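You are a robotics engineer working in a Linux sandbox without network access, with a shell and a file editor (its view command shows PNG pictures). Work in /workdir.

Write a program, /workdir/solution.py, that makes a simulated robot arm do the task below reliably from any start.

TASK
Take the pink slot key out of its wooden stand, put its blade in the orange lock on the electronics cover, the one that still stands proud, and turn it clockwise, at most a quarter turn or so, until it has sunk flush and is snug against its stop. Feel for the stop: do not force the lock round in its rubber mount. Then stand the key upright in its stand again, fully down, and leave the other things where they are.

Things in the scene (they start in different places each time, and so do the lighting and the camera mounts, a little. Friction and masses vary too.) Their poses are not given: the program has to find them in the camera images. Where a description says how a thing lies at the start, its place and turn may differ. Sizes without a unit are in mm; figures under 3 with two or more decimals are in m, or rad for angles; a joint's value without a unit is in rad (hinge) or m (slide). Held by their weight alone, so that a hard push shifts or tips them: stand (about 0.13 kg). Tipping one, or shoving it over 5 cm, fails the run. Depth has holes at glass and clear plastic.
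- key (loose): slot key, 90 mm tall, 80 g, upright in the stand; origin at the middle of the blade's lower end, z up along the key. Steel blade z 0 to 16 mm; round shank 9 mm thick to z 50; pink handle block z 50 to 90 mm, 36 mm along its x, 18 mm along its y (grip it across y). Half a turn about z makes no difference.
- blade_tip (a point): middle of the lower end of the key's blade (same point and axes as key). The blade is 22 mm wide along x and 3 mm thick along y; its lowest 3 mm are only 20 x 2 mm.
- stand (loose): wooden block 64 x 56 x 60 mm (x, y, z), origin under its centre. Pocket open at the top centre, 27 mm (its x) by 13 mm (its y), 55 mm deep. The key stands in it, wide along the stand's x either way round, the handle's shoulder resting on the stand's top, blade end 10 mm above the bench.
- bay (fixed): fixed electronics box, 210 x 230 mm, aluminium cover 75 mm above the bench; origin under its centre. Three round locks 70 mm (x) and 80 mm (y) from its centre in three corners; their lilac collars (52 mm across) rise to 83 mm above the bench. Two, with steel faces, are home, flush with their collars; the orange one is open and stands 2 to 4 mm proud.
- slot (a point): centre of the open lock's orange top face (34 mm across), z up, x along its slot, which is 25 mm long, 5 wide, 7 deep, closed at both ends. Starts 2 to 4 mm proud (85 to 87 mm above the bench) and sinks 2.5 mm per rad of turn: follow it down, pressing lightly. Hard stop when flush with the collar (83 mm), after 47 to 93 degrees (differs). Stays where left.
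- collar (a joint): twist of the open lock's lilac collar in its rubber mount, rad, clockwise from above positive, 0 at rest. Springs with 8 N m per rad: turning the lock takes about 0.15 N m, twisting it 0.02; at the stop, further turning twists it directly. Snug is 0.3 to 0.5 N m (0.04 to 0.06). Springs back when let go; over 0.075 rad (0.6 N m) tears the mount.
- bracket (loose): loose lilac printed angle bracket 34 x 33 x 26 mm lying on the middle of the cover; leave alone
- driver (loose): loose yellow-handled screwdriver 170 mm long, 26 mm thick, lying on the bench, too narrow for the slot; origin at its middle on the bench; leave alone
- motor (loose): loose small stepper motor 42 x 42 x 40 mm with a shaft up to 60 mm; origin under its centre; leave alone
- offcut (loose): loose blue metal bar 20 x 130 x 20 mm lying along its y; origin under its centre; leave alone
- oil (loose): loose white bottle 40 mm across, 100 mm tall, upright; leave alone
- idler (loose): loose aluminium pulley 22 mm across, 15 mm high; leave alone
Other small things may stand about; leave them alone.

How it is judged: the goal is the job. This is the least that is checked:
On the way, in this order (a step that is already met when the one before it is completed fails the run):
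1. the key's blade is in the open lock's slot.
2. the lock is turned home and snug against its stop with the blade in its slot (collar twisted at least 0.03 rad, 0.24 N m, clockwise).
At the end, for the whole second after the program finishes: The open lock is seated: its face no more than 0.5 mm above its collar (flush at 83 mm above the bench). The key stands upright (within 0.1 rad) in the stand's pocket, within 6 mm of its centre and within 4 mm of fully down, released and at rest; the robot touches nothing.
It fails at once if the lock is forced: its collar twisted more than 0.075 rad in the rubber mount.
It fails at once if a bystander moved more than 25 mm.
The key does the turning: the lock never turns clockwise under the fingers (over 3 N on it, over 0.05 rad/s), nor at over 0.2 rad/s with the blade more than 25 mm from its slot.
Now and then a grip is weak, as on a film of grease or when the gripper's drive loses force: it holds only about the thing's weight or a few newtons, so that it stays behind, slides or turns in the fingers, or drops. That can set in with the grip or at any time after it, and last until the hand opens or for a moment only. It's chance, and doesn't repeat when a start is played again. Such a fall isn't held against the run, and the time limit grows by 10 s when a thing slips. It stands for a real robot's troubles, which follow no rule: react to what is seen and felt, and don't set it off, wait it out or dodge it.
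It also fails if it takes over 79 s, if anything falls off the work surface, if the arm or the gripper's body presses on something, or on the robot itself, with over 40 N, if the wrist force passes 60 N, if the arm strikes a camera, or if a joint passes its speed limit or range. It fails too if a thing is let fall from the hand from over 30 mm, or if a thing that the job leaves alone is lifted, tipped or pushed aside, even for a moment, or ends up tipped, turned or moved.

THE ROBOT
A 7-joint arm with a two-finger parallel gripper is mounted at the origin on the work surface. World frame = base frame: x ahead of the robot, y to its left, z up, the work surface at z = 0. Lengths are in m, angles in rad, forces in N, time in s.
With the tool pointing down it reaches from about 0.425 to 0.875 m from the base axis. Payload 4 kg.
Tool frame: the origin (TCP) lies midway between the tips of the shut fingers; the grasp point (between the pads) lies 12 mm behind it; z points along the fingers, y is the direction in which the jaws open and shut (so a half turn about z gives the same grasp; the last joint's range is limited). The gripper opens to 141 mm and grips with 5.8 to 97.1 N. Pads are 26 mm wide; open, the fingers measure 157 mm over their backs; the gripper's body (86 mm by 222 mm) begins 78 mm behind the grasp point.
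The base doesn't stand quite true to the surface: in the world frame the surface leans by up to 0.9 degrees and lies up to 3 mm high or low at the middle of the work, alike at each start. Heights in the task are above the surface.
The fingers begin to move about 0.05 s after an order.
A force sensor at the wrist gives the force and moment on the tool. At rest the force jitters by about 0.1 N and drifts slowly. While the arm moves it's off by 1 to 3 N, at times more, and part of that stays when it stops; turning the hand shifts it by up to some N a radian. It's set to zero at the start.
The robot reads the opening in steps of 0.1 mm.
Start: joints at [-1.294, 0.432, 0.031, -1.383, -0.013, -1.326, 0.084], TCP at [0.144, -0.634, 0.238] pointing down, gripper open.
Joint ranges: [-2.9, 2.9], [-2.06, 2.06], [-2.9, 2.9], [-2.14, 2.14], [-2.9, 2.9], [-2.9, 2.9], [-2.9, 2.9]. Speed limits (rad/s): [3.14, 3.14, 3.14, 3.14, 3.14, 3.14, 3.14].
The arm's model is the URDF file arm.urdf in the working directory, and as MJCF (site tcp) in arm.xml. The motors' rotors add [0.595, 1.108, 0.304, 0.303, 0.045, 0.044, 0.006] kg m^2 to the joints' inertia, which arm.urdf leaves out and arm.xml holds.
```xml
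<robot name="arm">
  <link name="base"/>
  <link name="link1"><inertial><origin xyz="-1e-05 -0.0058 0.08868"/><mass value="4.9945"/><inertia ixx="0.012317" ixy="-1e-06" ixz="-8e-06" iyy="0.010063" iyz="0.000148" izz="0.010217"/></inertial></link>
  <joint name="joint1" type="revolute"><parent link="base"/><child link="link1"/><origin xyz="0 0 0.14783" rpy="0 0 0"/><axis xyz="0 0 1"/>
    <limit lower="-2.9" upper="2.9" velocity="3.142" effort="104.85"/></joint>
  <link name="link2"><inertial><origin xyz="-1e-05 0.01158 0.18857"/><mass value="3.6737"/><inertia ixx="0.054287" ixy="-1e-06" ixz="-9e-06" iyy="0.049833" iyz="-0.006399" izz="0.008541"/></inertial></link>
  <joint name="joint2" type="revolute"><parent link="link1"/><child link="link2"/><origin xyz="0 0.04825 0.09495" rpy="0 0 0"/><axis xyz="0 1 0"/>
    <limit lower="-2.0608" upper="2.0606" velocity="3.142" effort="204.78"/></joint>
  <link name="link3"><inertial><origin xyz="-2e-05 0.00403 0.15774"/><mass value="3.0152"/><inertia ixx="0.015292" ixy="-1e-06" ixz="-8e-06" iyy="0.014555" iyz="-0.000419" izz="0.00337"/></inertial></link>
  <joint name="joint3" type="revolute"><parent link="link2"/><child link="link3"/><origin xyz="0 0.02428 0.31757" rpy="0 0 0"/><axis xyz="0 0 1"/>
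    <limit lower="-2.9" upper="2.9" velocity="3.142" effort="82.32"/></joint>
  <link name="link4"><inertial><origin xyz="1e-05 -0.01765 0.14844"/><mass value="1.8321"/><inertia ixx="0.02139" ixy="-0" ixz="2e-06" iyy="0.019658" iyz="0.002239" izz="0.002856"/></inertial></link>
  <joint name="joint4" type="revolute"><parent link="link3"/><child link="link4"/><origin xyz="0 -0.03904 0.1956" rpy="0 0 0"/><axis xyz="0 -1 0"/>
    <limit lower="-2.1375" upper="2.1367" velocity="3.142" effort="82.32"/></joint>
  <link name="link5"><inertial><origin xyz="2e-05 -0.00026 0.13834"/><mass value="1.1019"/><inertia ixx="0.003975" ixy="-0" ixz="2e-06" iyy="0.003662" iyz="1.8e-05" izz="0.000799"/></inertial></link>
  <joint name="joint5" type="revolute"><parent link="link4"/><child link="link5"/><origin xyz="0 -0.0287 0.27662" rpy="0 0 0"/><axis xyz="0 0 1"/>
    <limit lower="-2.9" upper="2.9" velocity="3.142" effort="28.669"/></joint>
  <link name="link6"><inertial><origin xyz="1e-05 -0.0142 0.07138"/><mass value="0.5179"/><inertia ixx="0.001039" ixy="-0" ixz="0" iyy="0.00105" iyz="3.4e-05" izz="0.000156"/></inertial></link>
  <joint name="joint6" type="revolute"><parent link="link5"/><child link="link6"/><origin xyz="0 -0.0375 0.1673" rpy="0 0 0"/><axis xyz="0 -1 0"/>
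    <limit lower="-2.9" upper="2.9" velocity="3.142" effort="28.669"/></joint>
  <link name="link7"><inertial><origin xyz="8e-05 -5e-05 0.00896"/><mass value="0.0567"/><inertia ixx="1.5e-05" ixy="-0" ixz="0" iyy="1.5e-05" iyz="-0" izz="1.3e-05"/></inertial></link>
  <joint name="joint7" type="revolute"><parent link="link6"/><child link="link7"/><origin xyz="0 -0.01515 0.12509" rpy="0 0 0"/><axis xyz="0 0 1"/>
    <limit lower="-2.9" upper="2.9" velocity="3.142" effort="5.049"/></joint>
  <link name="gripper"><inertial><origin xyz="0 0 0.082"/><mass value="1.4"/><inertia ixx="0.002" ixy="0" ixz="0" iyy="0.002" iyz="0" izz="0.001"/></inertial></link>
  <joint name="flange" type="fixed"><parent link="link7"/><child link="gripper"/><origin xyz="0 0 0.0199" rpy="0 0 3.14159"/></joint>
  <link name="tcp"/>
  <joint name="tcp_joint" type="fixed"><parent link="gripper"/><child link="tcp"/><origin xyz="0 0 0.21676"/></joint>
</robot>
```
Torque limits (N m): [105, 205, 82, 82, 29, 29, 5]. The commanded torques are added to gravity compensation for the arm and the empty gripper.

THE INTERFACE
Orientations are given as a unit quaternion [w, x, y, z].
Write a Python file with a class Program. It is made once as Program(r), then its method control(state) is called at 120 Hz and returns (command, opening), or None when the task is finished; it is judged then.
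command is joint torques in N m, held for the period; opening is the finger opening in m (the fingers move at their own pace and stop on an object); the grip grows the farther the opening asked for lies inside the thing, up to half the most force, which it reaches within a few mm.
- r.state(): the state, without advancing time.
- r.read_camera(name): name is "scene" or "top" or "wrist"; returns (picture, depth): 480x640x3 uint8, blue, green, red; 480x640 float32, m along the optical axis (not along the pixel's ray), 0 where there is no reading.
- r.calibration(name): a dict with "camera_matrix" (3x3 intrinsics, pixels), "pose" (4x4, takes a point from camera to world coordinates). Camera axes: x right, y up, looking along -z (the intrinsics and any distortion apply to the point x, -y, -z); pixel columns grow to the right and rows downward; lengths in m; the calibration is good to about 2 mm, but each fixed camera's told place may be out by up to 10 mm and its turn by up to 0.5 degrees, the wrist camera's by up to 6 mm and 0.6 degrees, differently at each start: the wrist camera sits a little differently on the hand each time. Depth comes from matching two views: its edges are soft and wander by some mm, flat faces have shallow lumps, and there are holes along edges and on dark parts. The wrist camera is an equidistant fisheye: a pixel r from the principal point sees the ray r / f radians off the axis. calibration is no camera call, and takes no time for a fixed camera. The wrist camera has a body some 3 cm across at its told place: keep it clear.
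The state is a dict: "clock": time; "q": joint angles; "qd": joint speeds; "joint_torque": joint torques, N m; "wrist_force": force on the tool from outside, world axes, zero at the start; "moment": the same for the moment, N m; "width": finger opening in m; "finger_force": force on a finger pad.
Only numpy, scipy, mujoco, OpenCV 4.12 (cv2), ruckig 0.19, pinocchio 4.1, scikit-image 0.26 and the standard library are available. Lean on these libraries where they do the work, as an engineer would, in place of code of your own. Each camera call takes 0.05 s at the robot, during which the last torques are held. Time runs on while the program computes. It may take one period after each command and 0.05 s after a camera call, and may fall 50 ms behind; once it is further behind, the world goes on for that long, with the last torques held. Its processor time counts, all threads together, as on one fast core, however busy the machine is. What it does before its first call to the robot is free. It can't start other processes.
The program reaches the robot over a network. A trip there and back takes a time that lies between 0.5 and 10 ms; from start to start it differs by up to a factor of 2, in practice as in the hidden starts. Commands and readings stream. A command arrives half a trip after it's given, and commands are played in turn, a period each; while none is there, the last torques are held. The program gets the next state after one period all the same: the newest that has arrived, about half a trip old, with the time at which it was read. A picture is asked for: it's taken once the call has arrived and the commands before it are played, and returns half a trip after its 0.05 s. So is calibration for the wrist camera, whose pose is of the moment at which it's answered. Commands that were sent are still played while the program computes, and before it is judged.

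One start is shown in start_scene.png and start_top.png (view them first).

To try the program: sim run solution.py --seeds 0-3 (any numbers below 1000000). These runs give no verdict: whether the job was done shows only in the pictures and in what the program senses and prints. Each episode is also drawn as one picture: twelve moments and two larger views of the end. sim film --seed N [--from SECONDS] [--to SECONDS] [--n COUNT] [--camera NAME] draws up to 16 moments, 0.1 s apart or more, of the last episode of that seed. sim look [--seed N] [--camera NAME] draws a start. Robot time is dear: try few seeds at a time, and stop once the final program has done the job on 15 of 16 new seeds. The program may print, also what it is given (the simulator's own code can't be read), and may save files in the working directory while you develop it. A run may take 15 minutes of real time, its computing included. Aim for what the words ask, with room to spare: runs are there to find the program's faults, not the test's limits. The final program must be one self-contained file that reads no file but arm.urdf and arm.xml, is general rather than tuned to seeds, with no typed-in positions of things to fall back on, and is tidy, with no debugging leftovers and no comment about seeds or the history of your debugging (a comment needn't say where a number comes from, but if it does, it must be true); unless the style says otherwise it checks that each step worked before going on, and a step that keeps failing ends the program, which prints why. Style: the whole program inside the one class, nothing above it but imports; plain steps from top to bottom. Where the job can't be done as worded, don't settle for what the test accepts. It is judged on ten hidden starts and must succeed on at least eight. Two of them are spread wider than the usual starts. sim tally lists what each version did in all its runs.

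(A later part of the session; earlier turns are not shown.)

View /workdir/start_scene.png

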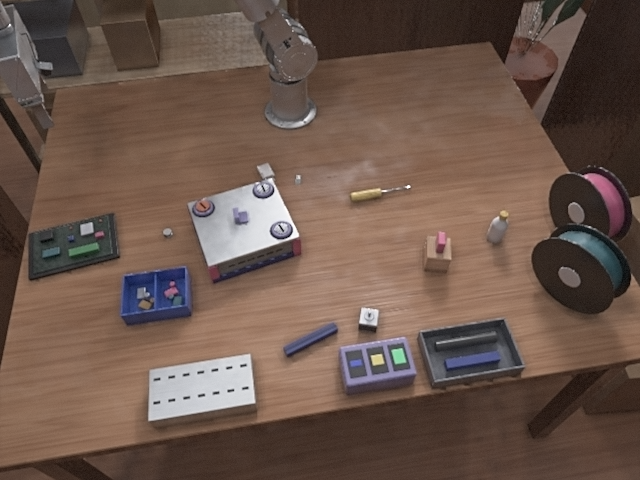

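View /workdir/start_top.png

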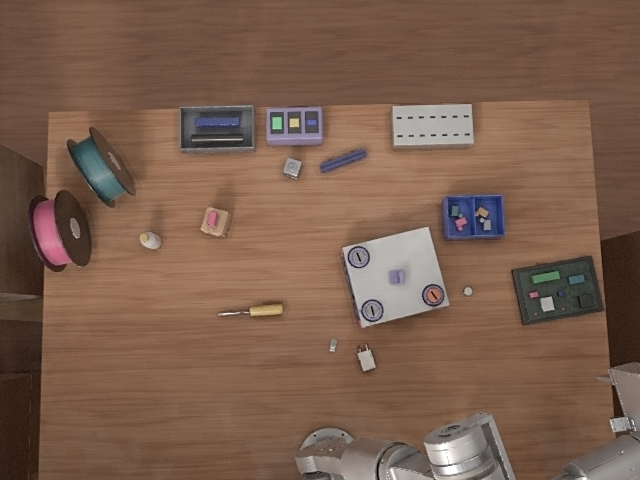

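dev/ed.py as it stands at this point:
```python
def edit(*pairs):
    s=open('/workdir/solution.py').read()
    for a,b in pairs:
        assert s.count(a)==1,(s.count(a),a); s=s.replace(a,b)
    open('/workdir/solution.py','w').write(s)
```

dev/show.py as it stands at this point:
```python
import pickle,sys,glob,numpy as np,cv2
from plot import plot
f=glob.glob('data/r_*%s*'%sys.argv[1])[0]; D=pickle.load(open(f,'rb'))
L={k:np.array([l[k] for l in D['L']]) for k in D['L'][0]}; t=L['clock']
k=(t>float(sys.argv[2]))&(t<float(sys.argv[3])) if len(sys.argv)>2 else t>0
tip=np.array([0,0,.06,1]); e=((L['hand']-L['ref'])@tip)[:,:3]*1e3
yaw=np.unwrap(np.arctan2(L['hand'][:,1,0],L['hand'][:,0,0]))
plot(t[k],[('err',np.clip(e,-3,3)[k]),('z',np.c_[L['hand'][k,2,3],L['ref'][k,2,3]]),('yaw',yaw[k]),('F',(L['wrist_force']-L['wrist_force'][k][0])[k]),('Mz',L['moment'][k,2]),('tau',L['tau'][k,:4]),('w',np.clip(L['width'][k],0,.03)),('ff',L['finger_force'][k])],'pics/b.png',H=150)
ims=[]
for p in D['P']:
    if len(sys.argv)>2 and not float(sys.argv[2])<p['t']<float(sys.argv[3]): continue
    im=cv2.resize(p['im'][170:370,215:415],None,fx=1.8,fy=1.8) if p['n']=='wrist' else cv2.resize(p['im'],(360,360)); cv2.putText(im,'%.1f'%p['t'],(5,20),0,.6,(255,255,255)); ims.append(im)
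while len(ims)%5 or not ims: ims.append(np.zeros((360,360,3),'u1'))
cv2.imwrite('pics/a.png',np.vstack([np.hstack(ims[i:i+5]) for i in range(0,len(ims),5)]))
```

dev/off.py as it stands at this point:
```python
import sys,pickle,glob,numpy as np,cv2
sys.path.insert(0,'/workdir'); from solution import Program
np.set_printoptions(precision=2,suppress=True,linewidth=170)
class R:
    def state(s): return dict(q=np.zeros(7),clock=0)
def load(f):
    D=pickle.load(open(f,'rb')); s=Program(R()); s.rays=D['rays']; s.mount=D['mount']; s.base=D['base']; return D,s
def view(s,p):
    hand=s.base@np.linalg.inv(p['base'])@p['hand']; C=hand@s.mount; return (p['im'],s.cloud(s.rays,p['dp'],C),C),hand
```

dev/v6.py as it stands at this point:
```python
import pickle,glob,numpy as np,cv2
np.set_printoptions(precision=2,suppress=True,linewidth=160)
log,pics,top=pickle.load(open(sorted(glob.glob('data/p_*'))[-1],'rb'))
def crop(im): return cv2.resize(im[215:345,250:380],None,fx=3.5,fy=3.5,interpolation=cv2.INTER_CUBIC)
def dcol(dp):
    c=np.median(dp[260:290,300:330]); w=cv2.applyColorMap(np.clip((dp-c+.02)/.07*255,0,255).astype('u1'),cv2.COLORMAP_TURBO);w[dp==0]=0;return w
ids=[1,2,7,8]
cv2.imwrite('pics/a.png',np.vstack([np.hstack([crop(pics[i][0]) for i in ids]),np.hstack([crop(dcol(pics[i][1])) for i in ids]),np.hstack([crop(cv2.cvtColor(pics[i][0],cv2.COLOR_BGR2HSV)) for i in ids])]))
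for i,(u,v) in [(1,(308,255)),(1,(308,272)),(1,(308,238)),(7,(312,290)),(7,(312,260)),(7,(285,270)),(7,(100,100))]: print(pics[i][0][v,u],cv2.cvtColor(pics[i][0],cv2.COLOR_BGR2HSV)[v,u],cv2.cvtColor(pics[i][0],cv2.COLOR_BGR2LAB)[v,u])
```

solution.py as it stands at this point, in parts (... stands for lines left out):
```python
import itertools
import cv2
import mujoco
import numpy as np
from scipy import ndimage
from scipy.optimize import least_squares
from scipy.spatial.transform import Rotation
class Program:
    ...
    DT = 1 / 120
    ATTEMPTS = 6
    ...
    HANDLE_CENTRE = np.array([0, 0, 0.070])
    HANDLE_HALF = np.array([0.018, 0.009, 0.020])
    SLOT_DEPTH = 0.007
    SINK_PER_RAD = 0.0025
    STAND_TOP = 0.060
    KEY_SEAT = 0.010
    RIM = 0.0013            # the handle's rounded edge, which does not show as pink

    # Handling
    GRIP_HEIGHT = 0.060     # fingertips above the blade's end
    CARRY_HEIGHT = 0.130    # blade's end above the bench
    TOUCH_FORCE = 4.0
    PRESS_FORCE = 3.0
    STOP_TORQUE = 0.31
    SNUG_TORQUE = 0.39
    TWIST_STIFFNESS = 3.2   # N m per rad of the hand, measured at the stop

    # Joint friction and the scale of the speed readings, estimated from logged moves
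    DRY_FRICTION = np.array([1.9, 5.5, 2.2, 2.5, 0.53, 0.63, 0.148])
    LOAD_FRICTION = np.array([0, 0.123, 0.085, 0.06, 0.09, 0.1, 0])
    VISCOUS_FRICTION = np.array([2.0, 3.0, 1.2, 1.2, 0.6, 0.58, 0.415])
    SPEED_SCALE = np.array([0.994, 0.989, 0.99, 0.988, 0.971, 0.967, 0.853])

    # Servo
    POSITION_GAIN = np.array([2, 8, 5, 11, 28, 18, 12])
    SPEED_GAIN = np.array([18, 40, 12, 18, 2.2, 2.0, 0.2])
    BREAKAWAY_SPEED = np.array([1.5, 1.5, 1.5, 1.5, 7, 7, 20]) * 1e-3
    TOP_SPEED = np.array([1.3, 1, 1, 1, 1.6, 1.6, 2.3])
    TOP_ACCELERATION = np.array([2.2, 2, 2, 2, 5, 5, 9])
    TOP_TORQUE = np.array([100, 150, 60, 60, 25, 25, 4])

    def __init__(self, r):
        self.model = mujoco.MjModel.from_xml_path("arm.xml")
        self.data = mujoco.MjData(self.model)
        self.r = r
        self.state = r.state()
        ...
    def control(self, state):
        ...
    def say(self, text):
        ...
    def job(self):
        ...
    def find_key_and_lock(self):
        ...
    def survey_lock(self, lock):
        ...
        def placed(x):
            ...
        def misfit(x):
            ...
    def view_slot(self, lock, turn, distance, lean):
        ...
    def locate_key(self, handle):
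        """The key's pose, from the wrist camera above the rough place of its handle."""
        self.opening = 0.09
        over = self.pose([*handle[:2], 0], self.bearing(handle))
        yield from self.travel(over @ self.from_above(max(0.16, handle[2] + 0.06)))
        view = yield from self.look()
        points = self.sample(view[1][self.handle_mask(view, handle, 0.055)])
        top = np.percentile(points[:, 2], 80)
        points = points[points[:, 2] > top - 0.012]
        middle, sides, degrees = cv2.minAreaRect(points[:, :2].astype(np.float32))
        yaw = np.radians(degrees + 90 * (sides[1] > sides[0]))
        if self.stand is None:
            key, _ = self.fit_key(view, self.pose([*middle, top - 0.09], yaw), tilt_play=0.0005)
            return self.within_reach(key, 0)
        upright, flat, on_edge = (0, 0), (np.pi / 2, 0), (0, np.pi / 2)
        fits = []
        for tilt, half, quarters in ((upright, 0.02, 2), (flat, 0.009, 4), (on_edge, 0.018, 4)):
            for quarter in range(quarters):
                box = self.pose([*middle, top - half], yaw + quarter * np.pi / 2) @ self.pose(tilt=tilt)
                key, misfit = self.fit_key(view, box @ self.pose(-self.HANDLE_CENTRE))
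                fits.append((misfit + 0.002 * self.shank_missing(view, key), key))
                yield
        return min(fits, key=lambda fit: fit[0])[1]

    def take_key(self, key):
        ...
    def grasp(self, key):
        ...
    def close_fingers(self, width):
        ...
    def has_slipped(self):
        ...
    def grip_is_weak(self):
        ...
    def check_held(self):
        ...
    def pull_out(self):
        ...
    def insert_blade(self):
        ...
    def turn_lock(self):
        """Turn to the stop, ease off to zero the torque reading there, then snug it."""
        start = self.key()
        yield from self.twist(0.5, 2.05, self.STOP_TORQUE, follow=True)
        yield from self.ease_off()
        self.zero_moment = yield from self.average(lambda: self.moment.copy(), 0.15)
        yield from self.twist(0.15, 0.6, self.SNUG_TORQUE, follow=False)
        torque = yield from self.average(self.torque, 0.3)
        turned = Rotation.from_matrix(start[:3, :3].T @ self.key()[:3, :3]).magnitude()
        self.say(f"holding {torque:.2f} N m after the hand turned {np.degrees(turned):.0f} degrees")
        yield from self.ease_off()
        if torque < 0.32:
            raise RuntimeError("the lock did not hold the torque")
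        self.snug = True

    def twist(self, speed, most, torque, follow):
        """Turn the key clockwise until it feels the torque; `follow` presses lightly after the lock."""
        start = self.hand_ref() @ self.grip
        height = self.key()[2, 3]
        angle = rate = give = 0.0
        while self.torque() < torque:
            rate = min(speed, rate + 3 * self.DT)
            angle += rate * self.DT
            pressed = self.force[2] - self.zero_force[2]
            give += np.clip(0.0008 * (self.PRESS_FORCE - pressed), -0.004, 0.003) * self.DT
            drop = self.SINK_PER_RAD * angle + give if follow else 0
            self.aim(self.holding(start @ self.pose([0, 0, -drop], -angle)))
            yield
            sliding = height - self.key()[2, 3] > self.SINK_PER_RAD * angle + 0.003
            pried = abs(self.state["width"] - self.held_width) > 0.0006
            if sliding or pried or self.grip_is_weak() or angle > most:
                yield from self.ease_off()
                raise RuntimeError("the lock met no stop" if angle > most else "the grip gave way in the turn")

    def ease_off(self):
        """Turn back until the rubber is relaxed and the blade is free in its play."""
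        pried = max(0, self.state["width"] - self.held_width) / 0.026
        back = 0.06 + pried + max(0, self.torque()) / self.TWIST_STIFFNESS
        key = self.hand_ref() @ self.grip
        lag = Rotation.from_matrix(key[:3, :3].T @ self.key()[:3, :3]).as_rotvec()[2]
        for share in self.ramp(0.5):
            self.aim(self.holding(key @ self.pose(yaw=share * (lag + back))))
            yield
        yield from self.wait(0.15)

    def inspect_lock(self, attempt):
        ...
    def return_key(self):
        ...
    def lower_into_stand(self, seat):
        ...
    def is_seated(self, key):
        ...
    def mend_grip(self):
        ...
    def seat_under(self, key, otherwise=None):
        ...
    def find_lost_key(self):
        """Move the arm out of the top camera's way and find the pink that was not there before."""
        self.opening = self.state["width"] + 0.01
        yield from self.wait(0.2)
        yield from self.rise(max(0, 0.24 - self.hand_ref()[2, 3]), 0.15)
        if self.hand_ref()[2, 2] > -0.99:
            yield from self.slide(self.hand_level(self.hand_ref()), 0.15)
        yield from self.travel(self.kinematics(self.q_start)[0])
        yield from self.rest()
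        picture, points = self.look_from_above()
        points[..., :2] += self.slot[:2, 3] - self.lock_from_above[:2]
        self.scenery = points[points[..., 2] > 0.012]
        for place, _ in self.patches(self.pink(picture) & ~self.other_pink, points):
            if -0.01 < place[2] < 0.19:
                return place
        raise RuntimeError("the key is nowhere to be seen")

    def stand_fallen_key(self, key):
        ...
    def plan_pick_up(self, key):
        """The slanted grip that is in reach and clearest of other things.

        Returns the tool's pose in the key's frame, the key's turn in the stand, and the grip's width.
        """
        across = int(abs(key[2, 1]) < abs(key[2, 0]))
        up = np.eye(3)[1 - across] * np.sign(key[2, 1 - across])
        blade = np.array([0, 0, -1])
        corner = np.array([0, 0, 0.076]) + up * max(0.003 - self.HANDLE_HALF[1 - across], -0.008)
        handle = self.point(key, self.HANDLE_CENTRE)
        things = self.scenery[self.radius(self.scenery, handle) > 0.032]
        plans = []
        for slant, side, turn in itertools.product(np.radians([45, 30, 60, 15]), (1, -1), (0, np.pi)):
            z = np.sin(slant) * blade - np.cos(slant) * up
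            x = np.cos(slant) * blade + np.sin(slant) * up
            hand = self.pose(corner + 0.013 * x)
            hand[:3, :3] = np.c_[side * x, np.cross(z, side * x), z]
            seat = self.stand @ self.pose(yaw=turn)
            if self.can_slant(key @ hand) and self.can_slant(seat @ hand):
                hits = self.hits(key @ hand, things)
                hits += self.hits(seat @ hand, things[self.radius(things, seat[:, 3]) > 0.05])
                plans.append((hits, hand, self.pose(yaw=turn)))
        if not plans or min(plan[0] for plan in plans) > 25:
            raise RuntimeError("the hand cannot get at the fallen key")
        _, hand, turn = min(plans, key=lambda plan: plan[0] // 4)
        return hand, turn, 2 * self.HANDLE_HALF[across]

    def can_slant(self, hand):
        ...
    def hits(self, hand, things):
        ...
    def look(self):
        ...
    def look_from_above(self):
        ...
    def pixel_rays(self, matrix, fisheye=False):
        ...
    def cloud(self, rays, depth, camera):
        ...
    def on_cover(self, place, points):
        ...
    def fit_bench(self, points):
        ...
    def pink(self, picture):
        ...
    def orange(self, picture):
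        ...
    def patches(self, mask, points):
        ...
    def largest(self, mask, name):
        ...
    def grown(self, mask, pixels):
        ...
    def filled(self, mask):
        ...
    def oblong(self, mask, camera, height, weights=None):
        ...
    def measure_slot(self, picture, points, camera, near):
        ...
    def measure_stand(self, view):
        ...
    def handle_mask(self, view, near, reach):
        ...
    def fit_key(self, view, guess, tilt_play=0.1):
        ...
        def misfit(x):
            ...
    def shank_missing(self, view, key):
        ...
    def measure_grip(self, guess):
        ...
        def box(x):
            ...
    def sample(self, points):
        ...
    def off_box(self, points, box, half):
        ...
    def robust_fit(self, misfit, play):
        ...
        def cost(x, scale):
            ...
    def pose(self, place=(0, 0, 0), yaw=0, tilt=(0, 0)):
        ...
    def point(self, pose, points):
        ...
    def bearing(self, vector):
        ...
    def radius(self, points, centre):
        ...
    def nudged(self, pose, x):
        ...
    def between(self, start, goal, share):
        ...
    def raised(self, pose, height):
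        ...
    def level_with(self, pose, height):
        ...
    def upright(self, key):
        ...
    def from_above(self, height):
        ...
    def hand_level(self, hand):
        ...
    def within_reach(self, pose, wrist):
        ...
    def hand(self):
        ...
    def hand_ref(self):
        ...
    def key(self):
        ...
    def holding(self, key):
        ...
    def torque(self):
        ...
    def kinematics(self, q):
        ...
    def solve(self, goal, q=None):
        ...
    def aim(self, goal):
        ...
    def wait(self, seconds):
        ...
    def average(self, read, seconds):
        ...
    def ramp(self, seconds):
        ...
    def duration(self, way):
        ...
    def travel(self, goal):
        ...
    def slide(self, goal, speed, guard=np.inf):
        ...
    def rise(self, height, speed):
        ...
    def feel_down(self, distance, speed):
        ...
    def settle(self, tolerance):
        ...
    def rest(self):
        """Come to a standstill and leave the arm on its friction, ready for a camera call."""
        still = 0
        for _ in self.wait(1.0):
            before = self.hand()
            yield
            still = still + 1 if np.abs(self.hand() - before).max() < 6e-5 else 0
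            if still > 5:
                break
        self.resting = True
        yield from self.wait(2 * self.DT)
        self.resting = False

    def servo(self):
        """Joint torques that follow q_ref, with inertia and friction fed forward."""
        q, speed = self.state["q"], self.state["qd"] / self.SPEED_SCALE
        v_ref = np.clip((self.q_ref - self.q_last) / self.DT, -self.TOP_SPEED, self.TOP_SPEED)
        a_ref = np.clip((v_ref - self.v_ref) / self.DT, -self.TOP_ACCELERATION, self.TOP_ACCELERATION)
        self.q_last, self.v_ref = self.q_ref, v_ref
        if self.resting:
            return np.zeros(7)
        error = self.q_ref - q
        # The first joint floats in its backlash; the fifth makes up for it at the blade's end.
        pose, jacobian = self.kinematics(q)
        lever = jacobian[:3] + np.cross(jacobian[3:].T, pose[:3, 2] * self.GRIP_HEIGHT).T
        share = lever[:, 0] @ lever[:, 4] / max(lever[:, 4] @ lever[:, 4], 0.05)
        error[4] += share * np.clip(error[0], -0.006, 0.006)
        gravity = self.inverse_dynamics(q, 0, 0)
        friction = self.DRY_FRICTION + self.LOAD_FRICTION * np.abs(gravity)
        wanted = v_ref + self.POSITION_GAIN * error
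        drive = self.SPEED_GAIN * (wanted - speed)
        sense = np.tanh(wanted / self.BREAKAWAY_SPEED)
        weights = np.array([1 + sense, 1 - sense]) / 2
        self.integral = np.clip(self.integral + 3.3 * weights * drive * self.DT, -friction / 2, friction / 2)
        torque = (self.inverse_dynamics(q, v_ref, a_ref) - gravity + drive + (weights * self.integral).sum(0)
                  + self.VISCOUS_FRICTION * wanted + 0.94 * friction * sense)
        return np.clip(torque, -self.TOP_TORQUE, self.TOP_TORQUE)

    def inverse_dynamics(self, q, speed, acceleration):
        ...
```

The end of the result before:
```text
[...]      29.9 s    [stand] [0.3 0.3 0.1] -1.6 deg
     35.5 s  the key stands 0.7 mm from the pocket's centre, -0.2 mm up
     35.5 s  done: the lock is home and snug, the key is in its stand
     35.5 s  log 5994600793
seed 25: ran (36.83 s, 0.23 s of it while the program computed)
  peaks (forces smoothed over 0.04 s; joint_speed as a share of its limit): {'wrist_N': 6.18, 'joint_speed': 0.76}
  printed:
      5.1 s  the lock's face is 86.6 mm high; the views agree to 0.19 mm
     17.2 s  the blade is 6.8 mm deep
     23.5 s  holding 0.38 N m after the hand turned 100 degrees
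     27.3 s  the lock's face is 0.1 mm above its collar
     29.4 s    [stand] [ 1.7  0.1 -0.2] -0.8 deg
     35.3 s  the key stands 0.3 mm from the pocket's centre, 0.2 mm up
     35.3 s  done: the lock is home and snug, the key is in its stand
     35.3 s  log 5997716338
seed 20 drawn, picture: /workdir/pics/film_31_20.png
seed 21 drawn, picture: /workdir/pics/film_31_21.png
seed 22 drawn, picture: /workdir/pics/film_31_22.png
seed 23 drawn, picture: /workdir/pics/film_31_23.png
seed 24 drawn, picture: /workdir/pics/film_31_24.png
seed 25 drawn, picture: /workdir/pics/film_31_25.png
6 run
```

```bash
cd /workdir; cat > dev/ed6.py <<'E'
from ed import edit
edit(('''self.shank_missing(view, key), key))
                yield
''','''self.shank_missing(view, key), key))
'''),
("points[points[..., 2] > 0.012]","points[(points[..., 2] > 0.012) & (points[..., 2] < 0.22)]"),
("[45, 30, 60, 15]","[45, 30, 60, 18, 8]"),
('''"""Come to a standstill and leave the arm on its friction, ready for a camera call."""''',
 '''"""Stop and leave the arm on its friction. Camera calls and long sums must follow this directly."""'''))
E
python dev/ed6.py;  python dev/show.py 5887030364
(cat solution.py dev/tail.py dev/faults.py; echo "MODE=('pull',.85,.0195,.5)") > dev/f11.py; sim run dev/f11.py --seeds 11,13 | grep -v '\[grip\]'
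```

View /workdir/pics/b.png

```text
seed 11: ran (56.17 s, 1.12 s of it while the program computed)
  peaks (forces smoothed over 0.04 s; joint_speed as a share of its limit): {'wrist_N': 7.99, 'joint_speed': 0.75}
  printed:
      4.6 s  the lock's face is 86.0 mm high; the views agree to 0.10 mm
      6.9 s    [key] [489.  139.4  10.2] z [ 0. -0.  1.] x [ 1.    0.06 -0.  ]
     17.3 s  the blade is 6.9 mm deep
     23.0 s  holding 0.39 N m after the hand turned 84 degrees
     23.6 s    [fault ('pull', 0.85, 0.0195, 0.5) at 24.5]
     24.6 s    [low finger force] 7.2 w 18.1
     25.7 s  the key has left the fingers
     29.9 s    [key] [ 375.3 -528.6   13.5] z [ 0.11  0.99 -0.05] x [-0.99  0.11 -0.01]
     29.9 s  the key has fallen over; standing it up
     40.6 s    [stand] [ 3.3  0.4 -0.2] -1.1 deg
     54.5 s  the lock's face is 0.1 mm above its collar
     54.5 s  done: the lock is home and snug, the key is in its stand
     54.5 s  log 6150188369
seed 13: ran (62.45 s, 3.11 s of it while the program computed)
  peaks (forces smoothed over 0.04 s; joint_speed as a share of its limit): {'wrist_N': 6.34, 'joint_speed': 0.77}
  printed:
      5.1 s  the lock's face is 85.1 mm high; the views agree to 0.19 mm
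      6.8 s    [key] [562.4 124.2  10.2] z [ 0. -0.  1.] x [ 0.88  0.47 -0.  ]
     16.8 s  the blade is 6.6 mm deep
     21.8 s  holding 0.39 N m after the hand turned 63 degrees
     22.4 s    [fault ('pull', 0.85, 0.0195, 0.5) at 23.3]
     23.3 s    [low finger force] 7.3 w 18.1
     24.5 s  the key has left the fingers
     30.2 s    [key] [401.9 177.1   9.9] z [-0.1  -0.99 -0.01] x [ 1.  -0.1  0. ]
     30.2 s  the key has fallen over; standing it up
     30.2 s  the hand cannot get at the fallen key
     37.5 s    [key] [402.  177.1   9.5] z [-0.1  -1.   -0.01] x [ 1.  -0.1 -0. ]
     37.5 s  the key has fallen over; standing it up
     37.5 s  the hand cannot get at the fallen key
     45.1 s    [key] [401.9 177.3   9.2] z [-0.1 -1.  -0. ] x [ 1.   -0.1  -0.01]
     45.1 s  the key has fallen over; standing it up
     45.1 s  the hand cannot get at the fallen key
     52.8 s    [key] [401.8 177.2   9.1] z [-0.1 -1.  -0. ] x [ 1.  -0.1  0. ]
     52.8 s  the key has fallen over; standing it up
     52.8 s  the hand cannot get at the fallen key
     60.3 s    [key] [402.  177.3   9.6] z [-0.1  -0.99 -0.01] x [ 0.99 -0.1   0.01]
     60.3 s  the key has fallen over; standing it up
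     60.3 s  the hand cannot get at the fallen key
     60.3 s  giving up: 6 attempts have failed
     60.3 s  log 6150187994
seed 11 drawn, picture: /workdir/pics/film_33_11.png
seed 13 drawn, picture: /workdir/pics/film_33_13.png
2 run
```

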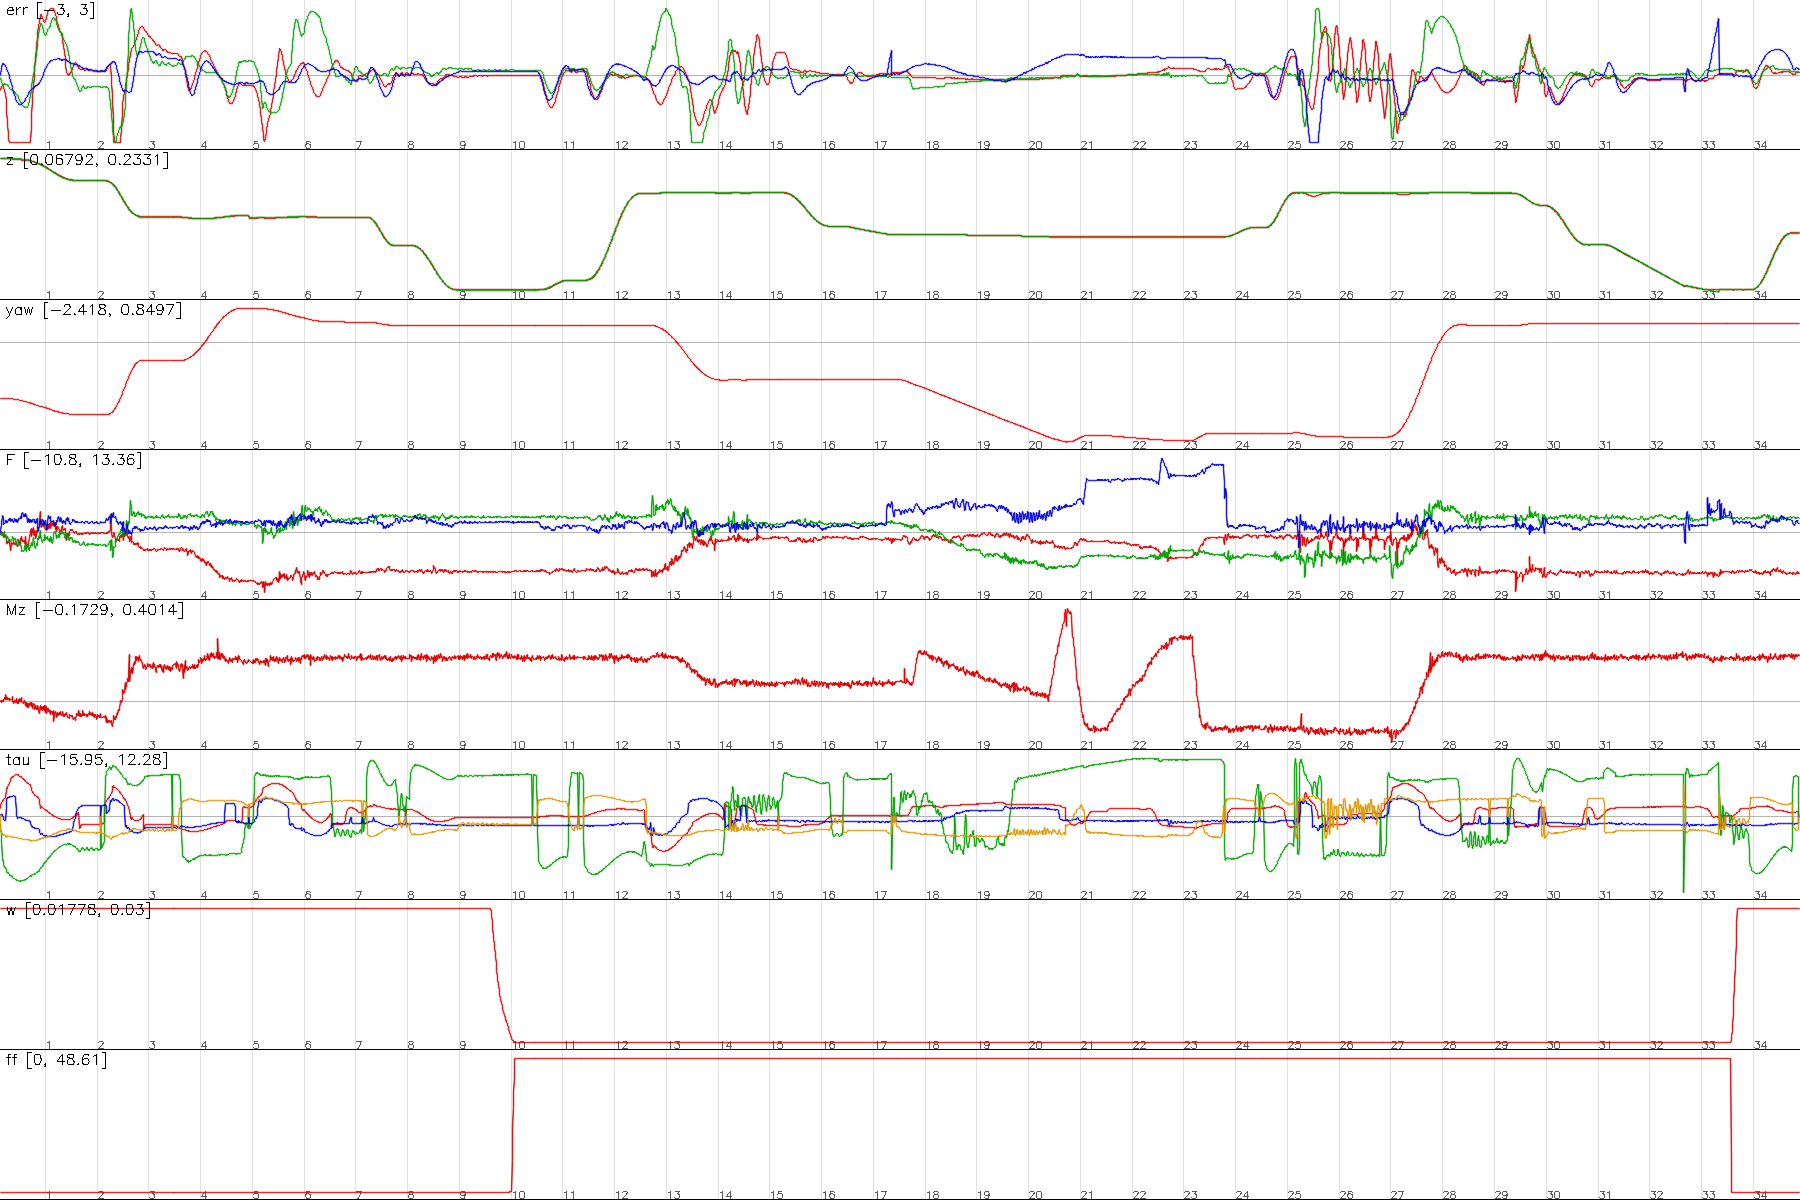

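```bash
cd /workdir; cat > dev/ed7.py <<'E'
from ed import edit
edit(('''        """Turn the key clockwise until it feels the torque; `follow` presses lightly after the lock."""
        start = self.hand_ref() @ self.grip
        height = self.key()[2, 3]
        angle = rate = give = 0.0
        while self.torque() < torque:
''','''        """Turn the key clockwise until it feels the torque.

        With `follow` it presses lightly after the sinking lock. The sensor's zero wanders as the
        hand turns, so once the lock is running, the stop is felt as a rise over the running torque.
        """
        start, integral = self.hand_ref() @ self.grip, self.integral.copy()
        height = self.key()[2, 3]
        angle = rate = give = 0.0
        readings = []
        while self.torque() < torque:
            readings.append(self.torque())
            if follow and angle > 0.45:
                torque = np.median(readings[-45:-20]) + self.STOP_RISE
'''),
('''            if sliding or pried or self.grip_is_weak() or angle > most:
                yield from self.ease_off()
                raise RuntimeError("the lock met no stop" if angle > most else "the grip gave way in the turn")
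''','''            if sliding or pried or self.grip_is_weak() or angle > most:
                self.integral = integral
                yield from self.ease_off()
                raise RuntimeError("the lock met no stop" if angle > most else "the grip gave way in the turn")
        if follow:
            self.integral = integral
'''),
("    STOP_TORQUE = 0.31\n","    STOP_TORQUE = 0.30\n    STOP_RISE = 0.11\n"),
('''        back = 0.06 + pried + max(0, self.torque()) / self.TWIST_STIFFNESS
        key = self.hand_ref() @ self.grip
        lag = Rotation.from_matrix(key[:3, :3].T @ self.key()[:3, :3]).as_rotvec()[2]
''','''        back = 0.06 + pried + torque / self.TWIST_STIFFNESS
        key = self.hand_ref() @ self.grip
        lag = Rotation.from_matrix(key[:3, :3].T @ self.key()[:3, :3]).as_rotvec()[2]
        pressed = self.key()[2, 3] - key[2, 3]
'''),
("self.pose(yaw=share * (lag + back))","self.pose([0, 0, share * pressed], share * (lag + back))"),
('''    def ease_off(self):
        """Turn back until the rubber is relaxed and the blade is free in its play."""''','''    def ease_off(self, torque):
        """Stop pressing, and turn back from about this torque until the blade is free in its play."""'''),
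("follow=True)\n        yield from self.ease_off()","follow=True)\n        yield from self.ease_off(self.STOP_TORQUE)"),
("        yield from self.ease_off()\n        if torque < 0.32","        yield from self.ease_off(torque)\n        if torque < 0.32"),
("                yield from self.ease_off()\n","                yield from self.ease_off(max(0.15, self.torque()))\n"),
('''        return np.clip(torque, -self.TOP_TORQUE, self.TOP_TORQUE)''','''        drag = self.VISCOUS_FRICTION * speed
        return drag + np.clip(torque - drag, -self.TOP_TORQUE, self.TOP_TORQUE)'''),
("np.array([100, 150, 60, 60, 25, 25, 4])","np.array([90, 150, 60, 60, 25, 25, 0.66])   # the last, less friction, cannot tear the mount"),
)
E
python dev/ed7.py; cat > dev/v13.py <<'E'
from off import *
D,s=load('data/r_6150187994.pkl'); s.stand=D['stand']; s.slot=D['slot']
T=[p for p in D['P'] if p['n']=='top']
class Q:
    def read_camera(_,n): return p['im'],p['dp']
    def calibration(_,n): return p['cal']
s.r=Q(); p=T[0]; s.find_key_and_lock(); p=T[1]; im,P=s.look_from_above(); P[...,:2]+=s.slot[:2,3]-s.lock_from_above[:2]; s.scenery=P[(P[...,2]>.012)&(P[...,2]<.22)]
w=[x for x in D['P'] if 29<x['t']<31][0]; cv2.imwrite('pics/a.png',np.hstack([im,w['im']]))
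key=np.eye(4); z=np.array([-.1,-.995,0]);x=np.array([.995,-.1,0]); key[:3,:3]=np.c_[x,np.cross(z,x),z]; key[:3,3]=[.402,.177,.009]
o=s.can_slant; oh=s.hits
def cs(h): r=o(h); print(h[:3,3]*1e3,h[:3,2],r,oh(h,s.scenery[s.radius(s.scenery,h[:,3])>.05])); return r
s.can_slant=cs
try: s.plan_pick_up(key)
except Exception as e: print(e)
E
python dev/v13.py; cat > dev/stats.py <<'E'
from off import *
for f in sys.argv[1:]:
    D=pickle.load(open(f,'rb'))
    if D['stand'] is None: continue
    L={k:np.array([l[k] for l in D['L']]) for k in D['L'][0]}; t=L['clock']
    e=((L['hand']-L['ref'])@[0,0,.06,1])[:,:3]*1e3; z=L['ref'][:,2,3]; vz=np.gradient(z)*120
    ins=(np.hypot(*(L['ref'][:,:2,3]-D['slot'][:2,3]).T)<.008)&(np.abs(vz+.012)<.0005)&(z>.143)&(z<.149)&(L['width']<.02)
    still=np.r_[False,np.abs(np.diff(L['qr'],axis=0)).max(1)<1e-9]; long=np.convolve(still,np.ones(60),'full')[:len(t)]==60
    m=L['moment'][:,2]; k=(np.abs(L['qd'][:,6]/.853-.5)<.03)&(z<.142)&(z>.13)&(L['width']<.02)
    drive=L['tau'][:,6]-.155-.486*L['qd'][:,6]; kk=(z<.142)&(z>.13)&(L['width']<.02)&(L['qd'][:,6]>.03)
    sl=np.polyfit(L['q'][k,6][60:],m[k][60:],1)[0] if k.sum()>90 else 0
    print(f[-14:],'insert err %.2f'%np.hypot(*e[ins,:2].T).max() if ins.any() else '', 'rattle s %.2f'%((long&(np.hypot(*e[:,:2].T)>.7)).sum()/120),'drift %.3f/rad running %.3f maxdrive %.3f'%(sl,np.median(drive[k]),np.convolve(drive*kk,np.ones(4)/4,'same').max()))
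E
python dev/stats.py data/r_* data/old/r_5*
```

View /workdir/pics/a.png

```text
[395.32 110.53  12.19] [ 0.07  0.7  -0.71] False 152
[395.32 110.53  12.19] [ 0.07  0.7  -0.71] False 152
[395.32 110.53  12.19] [ 0.07  0.7  -0.71] False 152
[395.32 110.53  12.19] [ 0.07  0.7  -0.71] False 152
[395.53 112.58   9.5 ] [ 0.05  0.5  -0.87] False 0
[395.53 112.58   9.5 ] [ 0.05  0.5  -0.87] False 0
[395.53 112.58   9.5 ] [ 0.05  0.5  -0.87] False 0
[395.53 112.58   9.5 ] [ 0.05  0.5  -0.87] False 0
[395.05 107.85  14.26] [ 0.09  0.86 -0.5 ] False 480
[395.05 107.85  14.26] [ 0.09  0.86 -0.5 ] False 480
[395.05 107.85  14.26] [ 0.09  0.86 -0.5 ] False 480
[395.05 107.85  14.26] [ 0.09  0.86 -0.5 ] False 480
[395.64 113.68   7.02] [ 0.03  0.31 -0.95] False 0
[395.64 113.68   7.02] [ 0.03  0.31 -0.95] False 0
[395.64 113.68   7.02] [ 0.03  0.31 -0.95] False 0
[395.64 113.68   7.02] [ 0.03  0.31 -0.95] False 0
[395.69 114.19   4.81] [ 0.01  0.14 -0.99] False 0
[395.69 114.19   4.81] [ 0.01  0.14 -0.99] False 0
[395.69 114.19   4.81] [ 0.01  0.14 -0.99] False 0
[395.69 114.19   4.81] [ 0.01  0.14 -0.99] False 0
the hand cannot get at the fallen key
5791895283.pkl insert err 0.22 rattle s 1.03 drift -0.014/rad running 0.154 maxdrive 0.422
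5887003457.pkl insert err 0.30 rattle s 0.30 drift 0.032/rad running 0.153 maxdrive 0.425
5887023554.pkl insert err 0.28 rattle s 0.54 drift -0.035/rad running 0.153 maxdrive 0.440
5887030364.pkl insert err 0.38 rattle s 0.59 drift -0.140/rad running 0.154 maxdrive 0.571
5887180256.pkl insert err 0.48 rattle s 0.00 drift 0.051/rad running 0.151 maxdrive 0.412
5994600793.pkl insert err 0.22 rattle s 0.06 drift -0.007/rad running 0.154 maxdrive 0.436
5997716338.pkl insert err 0.34 rattle s 0.46 drift -0.004/rad running 0.155 maxdrive 0.411
6150187994.pkl insert err 0.30 rattle s 0.00 drift -0.035/rad running 0.153 maxdrive 0.448
6150188369.pkl insert err 0.17 rattle s 0.21 drift -0.015/rad running 0.153 maxdrive 0.432
5206354815.pkl insert err 0.29 rattle s 0.33 drift -0.017/rad running 0.154 maxdrive 0.431
5206355575.pkl insert err 0.28 rattle s 0.00 drift -0.021/rad running 0.152 maxdrive 0.430
5206394567.pkl insert err 0.36 rattle s 0.24 drift -0.019/rad running 0.155 maxdrive 0.446
5316379563.pkl insert err 0.57 rattle s 0.09 drift -0.025/rad running 0.155 maxdrive 0.439
5316556336.pkl insert err 0.98 rattle s 0.47 drift -0.020/rad running 0.152 maxdrive 0.422
5496551146.pkl insert err 0.30 rattle s 0.49 drift 0.025/rad running 0.153 maxdrive 0.427
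5549021455.pkl insert err 0.52 rattle s 0.99 drift -0.060/rad running 0.156 maxdrive 0.444
5595938147.pkl insert err 0.17 rattle s 0.60 drift -0.015/rad running 0.153 maxdrive 0.432
5649613442.pkl insert err 0.22 rattle s 1.07 drift -0.014/rad running 0.154 maxdrive 0.422
```

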